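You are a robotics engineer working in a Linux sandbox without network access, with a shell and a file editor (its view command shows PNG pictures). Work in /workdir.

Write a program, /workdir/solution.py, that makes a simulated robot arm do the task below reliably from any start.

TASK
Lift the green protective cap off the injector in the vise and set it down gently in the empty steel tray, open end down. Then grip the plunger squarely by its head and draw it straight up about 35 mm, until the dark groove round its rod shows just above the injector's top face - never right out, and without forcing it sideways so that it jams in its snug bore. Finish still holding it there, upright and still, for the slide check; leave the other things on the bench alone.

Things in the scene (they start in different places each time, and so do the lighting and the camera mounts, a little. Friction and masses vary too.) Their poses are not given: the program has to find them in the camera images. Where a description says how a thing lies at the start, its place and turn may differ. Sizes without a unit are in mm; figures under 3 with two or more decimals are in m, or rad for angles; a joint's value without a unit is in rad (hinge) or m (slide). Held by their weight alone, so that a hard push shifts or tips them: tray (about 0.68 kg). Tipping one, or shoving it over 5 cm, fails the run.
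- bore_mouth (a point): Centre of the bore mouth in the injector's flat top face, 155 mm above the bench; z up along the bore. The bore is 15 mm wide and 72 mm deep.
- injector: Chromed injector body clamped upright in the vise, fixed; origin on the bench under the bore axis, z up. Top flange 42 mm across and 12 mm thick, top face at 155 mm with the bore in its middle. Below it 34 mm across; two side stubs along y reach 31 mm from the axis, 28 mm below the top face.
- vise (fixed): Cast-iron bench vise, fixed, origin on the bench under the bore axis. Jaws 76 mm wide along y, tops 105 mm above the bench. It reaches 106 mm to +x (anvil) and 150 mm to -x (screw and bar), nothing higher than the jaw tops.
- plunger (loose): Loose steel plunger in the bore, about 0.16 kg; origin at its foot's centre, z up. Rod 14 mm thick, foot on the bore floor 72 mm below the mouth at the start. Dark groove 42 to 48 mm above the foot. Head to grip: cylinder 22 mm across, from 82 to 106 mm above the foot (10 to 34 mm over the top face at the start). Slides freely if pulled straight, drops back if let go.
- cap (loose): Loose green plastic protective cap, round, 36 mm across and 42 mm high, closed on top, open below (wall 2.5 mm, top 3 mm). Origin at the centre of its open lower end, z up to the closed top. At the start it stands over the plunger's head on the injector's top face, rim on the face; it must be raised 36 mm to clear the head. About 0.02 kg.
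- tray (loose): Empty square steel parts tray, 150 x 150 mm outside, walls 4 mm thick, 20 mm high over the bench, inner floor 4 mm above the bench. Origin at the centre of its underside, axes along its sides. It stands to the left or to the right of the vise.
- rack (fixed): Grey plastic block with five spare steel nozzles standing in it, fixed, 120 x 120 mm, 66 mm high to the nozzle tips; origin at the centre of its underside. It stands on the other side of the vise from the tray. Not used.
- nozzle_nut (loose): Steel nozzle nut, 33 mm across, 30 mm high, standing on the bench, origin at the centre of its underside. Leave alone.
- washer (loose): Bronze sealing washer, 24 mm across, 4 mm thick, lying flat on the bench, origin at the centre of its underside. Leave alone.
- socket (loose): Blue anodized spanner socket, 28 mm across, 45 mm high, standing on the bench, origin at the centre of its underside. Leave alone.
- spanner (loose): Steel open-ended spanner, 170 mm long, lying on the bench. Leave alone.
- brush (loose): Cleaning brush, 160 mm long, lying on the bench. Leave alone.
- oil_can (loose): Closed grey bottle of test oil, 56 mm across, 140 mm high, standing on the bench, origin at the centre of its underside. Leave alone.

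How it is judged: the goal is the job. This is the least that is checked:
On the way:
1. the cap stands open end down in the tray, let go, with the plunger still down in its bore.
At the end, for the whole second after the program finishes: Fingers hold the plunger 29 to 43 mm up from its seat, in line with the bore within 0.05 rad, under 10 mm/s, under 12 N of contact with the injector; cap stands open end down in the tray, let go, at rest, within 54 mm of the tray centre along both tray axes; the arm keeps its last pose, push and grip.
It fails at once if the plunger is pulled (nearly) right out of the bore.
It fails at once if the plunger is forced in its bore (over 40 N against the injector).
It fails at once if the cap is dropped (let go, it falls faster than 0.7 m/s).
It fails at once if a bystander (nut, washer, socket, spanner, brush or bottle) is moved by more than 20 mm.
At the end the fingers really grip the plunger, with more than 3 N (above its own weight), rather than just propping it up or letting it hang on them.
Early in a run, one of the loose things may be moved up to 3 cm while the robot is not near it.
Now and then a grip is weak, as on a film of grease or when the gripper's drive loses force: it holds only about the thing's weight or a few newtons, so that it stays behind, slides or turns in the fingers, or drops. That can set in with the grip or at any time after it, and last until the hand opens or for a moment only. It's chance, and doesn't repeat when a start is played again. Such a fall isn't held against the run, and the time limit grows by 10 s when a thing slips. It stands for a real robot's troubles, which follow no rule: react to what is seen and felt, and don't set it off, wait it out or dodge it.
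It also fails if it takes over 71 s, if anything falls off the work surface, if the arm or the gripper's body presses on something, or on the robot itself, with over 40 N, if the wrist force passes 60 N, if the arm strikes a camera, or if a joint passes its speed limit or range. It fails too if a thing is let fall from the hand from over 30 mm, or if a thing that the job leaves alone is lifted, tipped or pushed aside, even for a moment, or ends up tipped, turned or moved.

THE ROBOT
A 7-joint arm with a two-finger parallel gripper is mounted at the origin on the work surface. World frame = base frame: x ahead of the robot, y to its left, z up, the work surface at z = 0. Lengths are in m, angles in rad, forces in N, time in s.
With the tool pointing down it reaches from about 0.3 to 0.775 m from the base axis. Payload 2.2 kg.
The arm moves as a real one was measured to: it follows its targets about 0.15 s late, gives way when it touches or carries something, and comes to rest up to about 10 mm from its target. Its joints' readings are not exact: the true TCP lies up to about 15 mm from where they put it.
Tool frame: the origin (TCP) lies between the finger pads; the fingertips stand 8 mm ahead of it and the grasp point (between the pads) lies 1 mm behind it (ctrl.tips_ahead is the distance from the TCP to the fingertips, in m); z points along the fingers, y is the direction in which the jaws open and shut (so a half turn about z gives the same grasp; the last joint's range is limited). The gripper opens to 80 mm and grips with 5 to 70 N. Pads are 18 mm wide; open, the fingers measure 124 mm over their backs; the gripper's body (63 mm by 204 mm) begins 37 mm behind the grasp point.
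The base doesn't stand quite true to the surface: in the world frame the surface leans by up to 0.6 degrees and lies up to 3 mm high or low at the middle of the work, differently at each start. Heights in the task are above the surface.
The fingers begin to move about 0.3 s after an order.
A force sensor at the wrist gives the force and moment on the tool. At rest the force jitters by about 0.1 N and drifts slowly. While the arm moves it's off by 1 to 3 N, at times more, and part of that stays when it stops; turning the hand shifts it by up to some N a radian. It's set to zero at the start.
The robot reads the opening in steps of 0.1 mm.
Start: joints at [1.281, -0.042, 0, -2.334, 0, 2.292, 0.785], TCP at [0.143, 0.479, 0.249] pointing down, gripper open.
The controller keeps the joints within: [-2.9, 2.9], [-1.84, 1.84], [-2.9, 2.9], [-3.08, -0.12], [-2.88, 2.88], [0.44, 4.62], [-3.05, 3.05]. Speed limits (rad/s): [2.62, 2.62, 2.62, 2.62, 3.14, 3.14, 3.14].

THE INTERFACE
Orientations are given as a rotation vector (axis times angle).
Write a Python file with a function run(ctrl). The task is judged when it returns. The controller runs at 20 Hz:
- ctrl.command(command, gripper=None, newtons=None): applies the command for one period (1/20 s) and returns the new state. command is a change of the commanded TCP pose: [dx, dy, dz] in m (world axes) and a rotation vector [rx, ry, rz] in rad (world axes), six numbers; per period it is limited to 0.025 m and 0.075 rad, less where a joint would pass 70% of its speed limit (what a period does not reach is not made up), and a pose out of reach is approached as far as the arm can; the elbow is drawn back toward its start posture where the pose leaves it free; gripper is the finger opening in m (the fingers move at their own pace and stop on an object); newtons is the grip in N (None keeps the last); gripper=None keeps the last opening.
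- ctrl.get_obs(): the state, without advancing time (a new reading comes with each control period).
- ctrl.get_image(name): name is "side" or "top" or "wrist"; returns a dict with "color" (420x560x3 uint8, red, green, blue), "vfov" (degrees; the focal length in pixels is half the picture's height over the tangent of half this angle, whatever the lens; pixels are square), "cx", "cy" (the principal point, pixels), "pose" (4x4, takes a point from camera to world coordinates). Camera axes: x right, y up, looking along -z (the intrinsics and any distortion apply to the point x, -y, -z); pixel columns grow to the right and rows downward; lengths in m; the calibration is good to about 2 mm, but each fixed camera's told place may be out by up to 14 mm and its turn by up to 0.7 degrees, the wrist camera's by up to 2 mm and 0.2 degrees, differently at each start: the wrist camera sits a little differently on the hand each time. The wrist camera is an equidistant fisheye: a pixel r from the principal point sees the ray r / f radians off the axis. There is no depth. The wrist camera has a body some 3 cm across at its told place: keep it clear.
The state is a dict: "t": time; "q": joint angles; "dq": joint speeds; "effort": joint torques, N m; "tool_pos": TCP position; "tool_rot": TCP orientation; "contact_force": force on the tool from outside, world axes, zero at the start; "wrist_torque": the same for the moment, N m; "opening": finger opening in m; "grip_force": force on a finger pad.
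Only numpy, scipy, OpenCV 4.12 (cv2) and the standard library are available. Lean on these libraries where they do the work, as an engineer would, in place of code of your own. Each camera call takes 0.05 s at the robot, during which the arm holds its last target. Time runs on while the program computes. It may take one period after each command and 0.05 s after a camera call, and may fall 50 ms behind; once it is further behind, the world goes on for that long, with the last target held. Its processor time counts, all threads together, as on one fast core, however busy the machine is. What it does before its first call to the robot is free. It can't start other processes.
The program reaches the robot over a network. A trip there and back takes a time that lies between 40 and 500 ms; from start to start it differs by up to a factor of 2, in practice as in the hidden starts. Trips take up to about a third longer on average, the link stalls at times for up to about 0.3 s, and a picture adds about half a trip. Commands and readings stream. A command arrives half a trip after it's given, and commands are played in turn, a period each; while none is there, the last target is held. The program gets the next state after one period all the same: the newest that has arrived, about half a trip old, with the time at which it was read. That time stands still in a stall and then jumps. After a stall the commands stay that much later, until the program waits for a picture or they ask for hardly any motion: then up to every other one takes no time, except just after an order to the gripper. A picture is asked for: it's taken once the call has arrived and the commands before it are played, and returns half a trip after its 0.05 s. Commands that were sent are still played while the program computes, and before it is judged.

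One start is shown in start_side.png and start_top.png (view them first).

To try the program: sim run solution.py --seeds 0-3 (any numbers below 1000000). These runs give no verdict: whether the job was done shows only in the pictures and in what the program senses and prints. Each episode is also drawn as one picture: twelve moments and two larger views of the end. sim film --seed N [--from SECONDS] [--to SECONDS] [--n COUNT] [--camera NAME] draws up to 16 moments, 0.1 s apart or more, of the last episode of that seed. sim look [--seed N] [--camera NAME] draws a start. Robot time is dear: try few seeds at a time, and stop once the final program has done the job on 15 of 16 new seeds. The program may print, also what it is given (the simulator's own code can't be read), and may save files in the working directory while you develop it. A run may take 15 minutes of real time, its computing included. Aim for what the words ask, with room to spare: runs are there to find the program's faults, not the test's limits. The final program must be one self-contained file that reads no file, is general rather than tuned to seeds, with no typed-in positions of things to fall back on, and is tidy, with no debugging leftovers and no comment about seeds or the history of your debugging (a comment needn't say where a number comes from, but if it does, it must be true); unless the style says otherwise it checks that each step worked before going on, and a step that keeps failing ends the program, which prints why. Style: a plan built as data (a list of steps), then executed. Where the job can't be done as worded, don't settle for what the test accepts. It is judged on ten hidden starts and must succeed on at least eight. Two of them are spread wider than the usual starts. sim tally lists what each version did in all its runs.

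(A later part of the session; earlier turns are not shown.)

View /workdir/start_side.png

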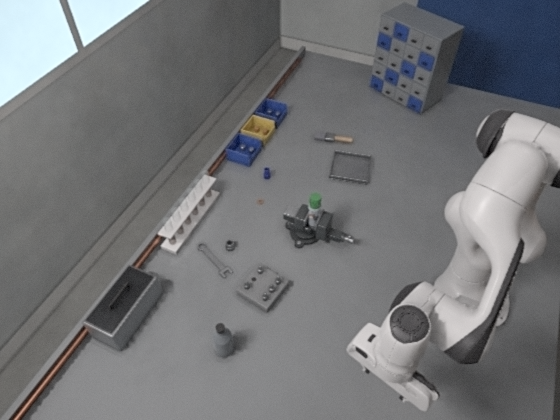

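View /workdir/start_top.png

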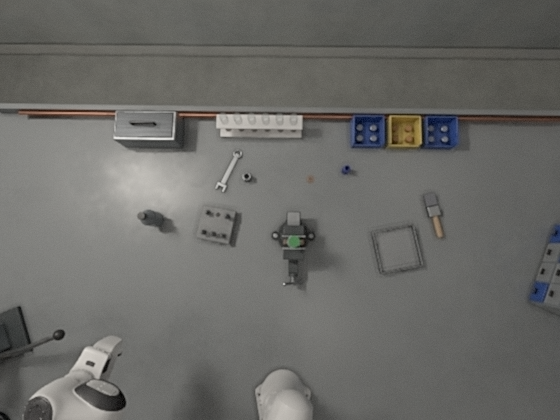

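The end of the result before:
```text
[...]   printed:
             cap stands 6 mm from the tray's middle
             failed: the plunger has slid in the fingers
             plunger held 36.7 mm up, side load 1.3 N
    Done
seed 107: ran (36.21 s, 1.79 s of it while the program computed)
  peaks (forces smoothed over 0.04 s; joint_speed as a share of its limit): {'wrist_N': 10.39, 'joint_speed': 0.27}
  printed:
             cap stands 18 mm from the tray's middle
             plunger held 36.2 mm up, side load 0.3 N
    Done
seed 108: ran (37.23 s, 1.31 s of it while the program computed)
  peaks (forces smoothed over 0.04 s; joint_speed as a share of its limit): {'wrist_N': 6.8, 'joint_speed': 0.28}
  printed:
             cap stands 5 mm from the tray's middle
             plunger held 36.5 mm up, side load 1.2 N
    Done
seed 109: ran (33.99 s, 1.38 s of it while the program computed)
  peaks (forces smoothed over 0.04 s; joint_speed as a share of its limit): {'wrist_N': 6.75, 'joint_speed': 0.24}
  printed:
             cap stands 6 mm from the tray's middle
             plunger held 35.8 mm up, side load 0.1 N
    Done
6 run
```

```bash
cd /workdir && sim film --seed 106 --from 29 --to 61 --n 16 --camera wrist; sim tally | tail -5
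```

```text
picture: /workdir/pics/part_0_106.png
version 10, dev/r.py: 2 runs, on seeds 17,20; peak wrist force 18 N, highest fall 154 mm, largest shift of a thing to be left alone 0 mm
version 11, dev/r.py: 3 runs, on seeds 17,20,22; peak wrist force 9 N, highest fall 170 mm, largest shift of a thing to be left alone 0 mm
version 12, dev/r.py: 1 runs, on seeds 35; peak wrist force 6 N, highest fall 0 mm, largest shift of a thing to be left alone 0 mm
version 13, dev/r.py: 1 runs, on seeds 32; peak wrist force 6 N, highest fall 13 mm, largest shift of a thing to be left alone 0 mm
version 14, solution.py as it stands: 10 runs, on seeds 100-109; peak wrist force 10 N, highest fall 0 mm, largest shift of a thing to be left alone 0 mm
```

View /workdir/pics/part_0_106.png

```bash
cd /workdir && cat solution.py dev/rec.py > dev/r.py; sim run dev/r.py --seeds 106
```

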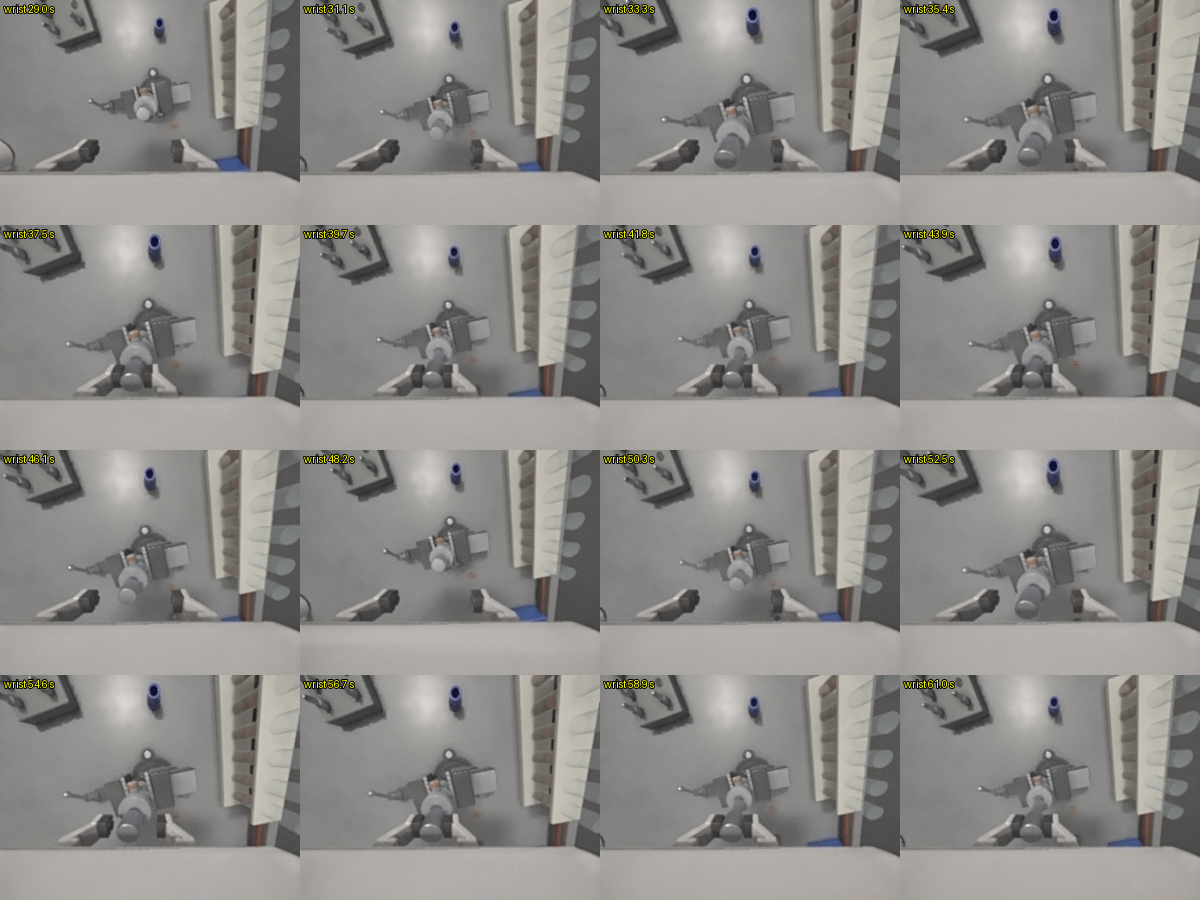

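```text
seed 106: ran (41.36 s, 1.59 s of it while the program computed)
  peaks (forces smoothed over 0.04 s; joint_speed as a share of its limit): {'wrist_N': 6.54, 'joint_speed': 0.3}
  printed:
      0.0 s  survey the bench
      0.2 s  locate the cap
      7.4 s  grip the cap
     12.5 s  lift the cap
     13.5 s  carry the cap to the tray
     16.2 s  set the cap down
     23.1 s  check the cap
             cap stands 3 mm from the tray's middle
     23.9 s  locate the plunger
     30.4 s  grip the plunger
     35.9 s  draw the plunger
     39.5 s  check the plunger
             plunger held 36.6 mm up, side load 1.4 N
    Done
    tag 22095
seed 106 drawn, picture: /workdir/pics/film_33_106.png
1 run
```

```bash
cd /workdir && sim run solution.py --seeds 110-115 | grep -v -E "^ +[0-9.]+ s  [a-z]|picture:"; sim tally | tail -2; python3 - <<'E'
import cv2,glob,numpy as np
L=[]
for s in range(100,116):
    f=sorted(glob.glob(f'pics/film_*_{s}.png'),key=lambda p:int(p.split('_')[1]))[0]; im=cv2.imread(f)
    w=cv2.resize(im[875:1025,210:340],None,fx=2,fy=2,interpolation=cv2.INTER_CUBIC); t=cv2.resize(im[810:1010,730:1080],(525,300))[:,:]
    x=np.hstack([w,t]); cv2.putText(x,str(s),(4,20),0,.7,(0,255,255),2); L.append(x)
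cv2.imwrite('dev/m.png',np.vstack([np.hstack(L[i:i+2]) for i in range(0,8,2)])); cv2.imwrite('dev/p.png',np.vstack([np.hstack(L[i:i+2]) for i in range(8,16,2)]))
E
```

View /workdir/dev/m.png

View /workdir/dev/p.png

```text
seed 110: ran (37.03 s, 1.64 s of it while the program computed)
  peaks (forces smoothed over 0.04 s; joint_speed as a share of its limit): {'wrist_N': 9.75, 'joint_speed': 0.51}
  printed:
             cap stands 6 mm from the tray's middle
             plunger held 36.5 mm up, side load 0.8 N
    Done
seed 111: ran (32.76 s, 1.66 s of it while the program computed)
  peaks (forces smoothed over 0.04 s; joint_speed as a share of its limit): {'wrist_N': 7.67, 'joint_speed': 0.29}
  printed:
             cap stands 3 mm from the tray's middle
             plunger held 35.9 mm up, side load 0.1 N
    Done
seed 112: ran (36.6 s, 1.64 s of it while the program computed)
  peaks (forces smoothed over 0.04 s; joint_speed as a share of its limit): {'wrist_N': 10.43, 'joint_speed': 0.27}
  printed:
             cap stands 5 mm from the tray's middle
             plunger held 36.4 mm up, side load 0.7 N
    Done
seed 113: ran (36.05 s, 1.62 s of it while the program computed)
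  peaks (forces smoothed over 0.04 s; joint_speed as a share of its limit): {'wrist_N': 11.0, 'joint_speed': 0.37}
  printed:
             cap stands 4 mm from the tray's middle
             plunger held 36.1 mm up, side load 0.2 N
    Done
seed 114: ran (35.13 s, 1.7 s of it while the program computed)
  peaks (forces smoothed over 0.04 s; joint_speed as a share of its limit): {'wrist_N': 5.29, 'joint_speed': 0.4}
  printed:
             cap stands 25 mm from the tray's middle
             plunger held 36.0 mm up, side load 0.2 N
    Done
seed 115: ran (49.3 s, 1.43 s of it while the program computed)
  peaks (forces smoothed over 0.04 s; joint_speed as a share of its limit): {'wrist_N': 7.84, 'joint_speed': 0.46}
  printed:
             cap stands 2 mm from the tray's middle
             failed: the head is not between the fingers
             plunger held 35.9 mm up, side load 0.0 N
    Done
6 run
version 14, solution.py as it stands: 16 runs, on seeds 100-115; peak wrist force 11 N, highest fall 0 mm, largest shift of a thing to be left alone 0 mm
version 15, dev/r.py: 1 runs, on seeds 106; peak wrist force 6 N, highest fall 0 mm, largest shift of a thing to be left alone 0 mm
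```

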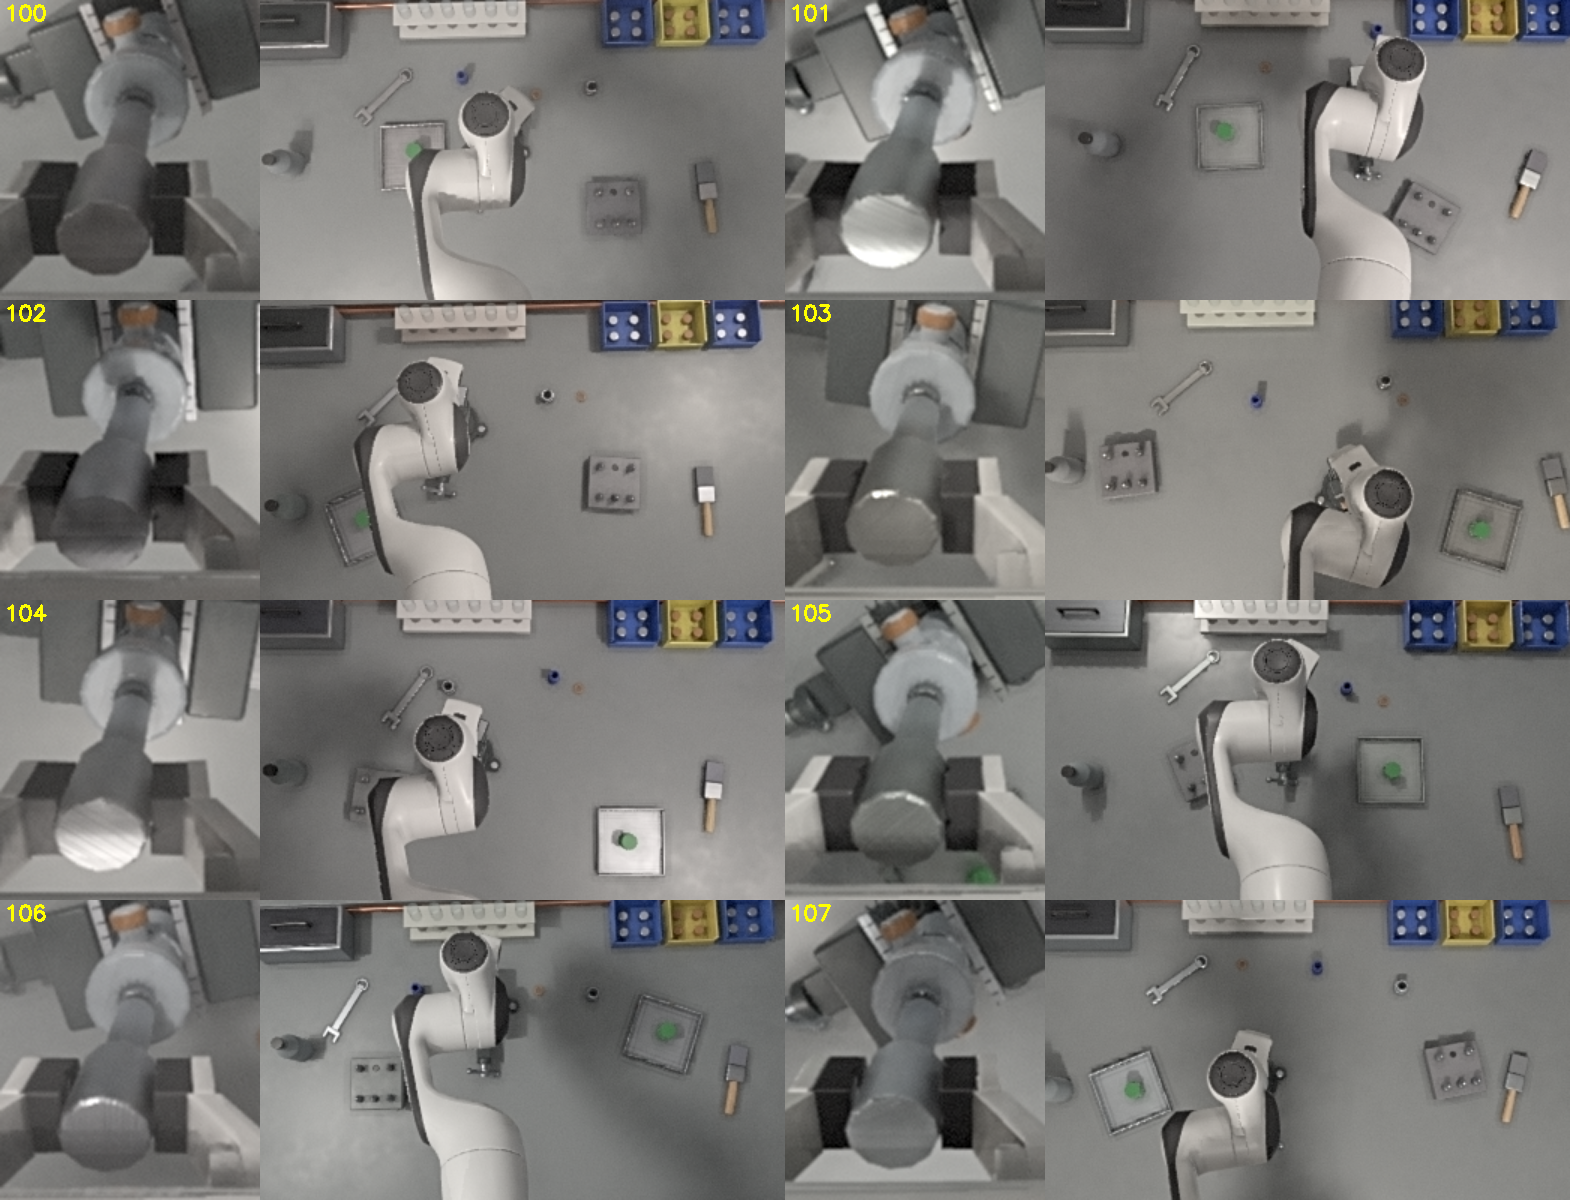

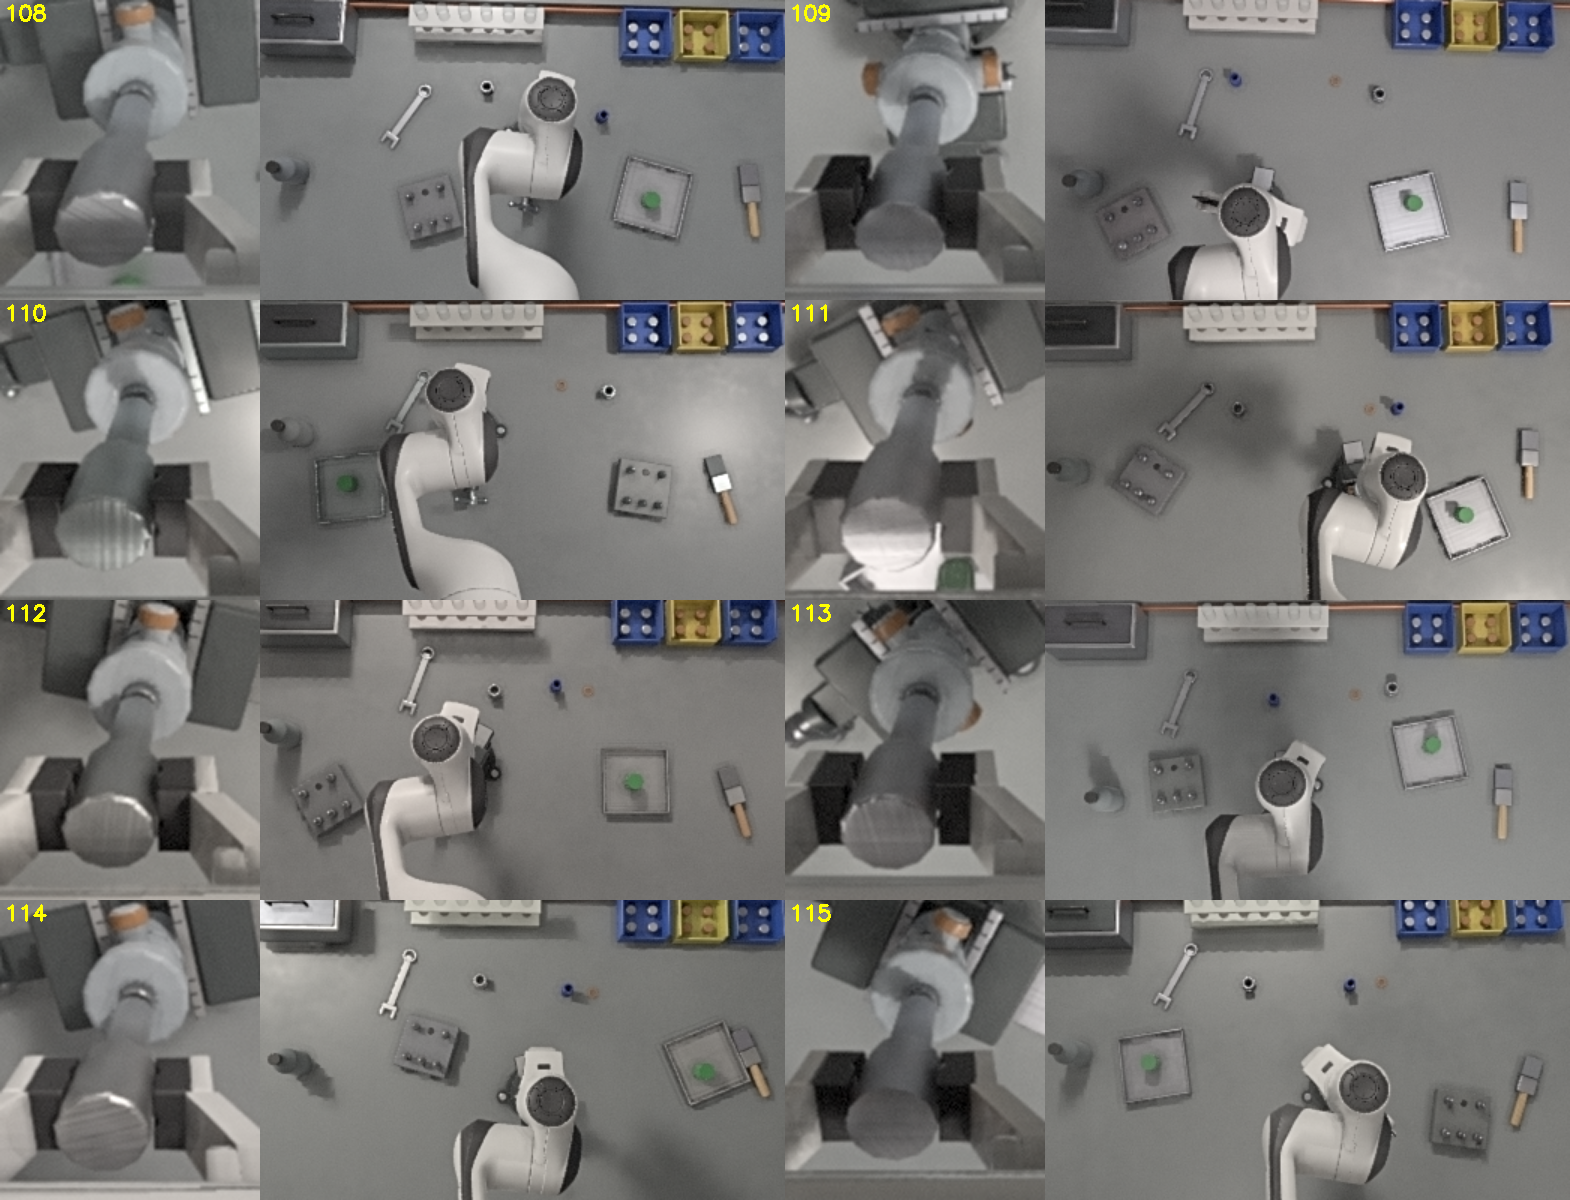

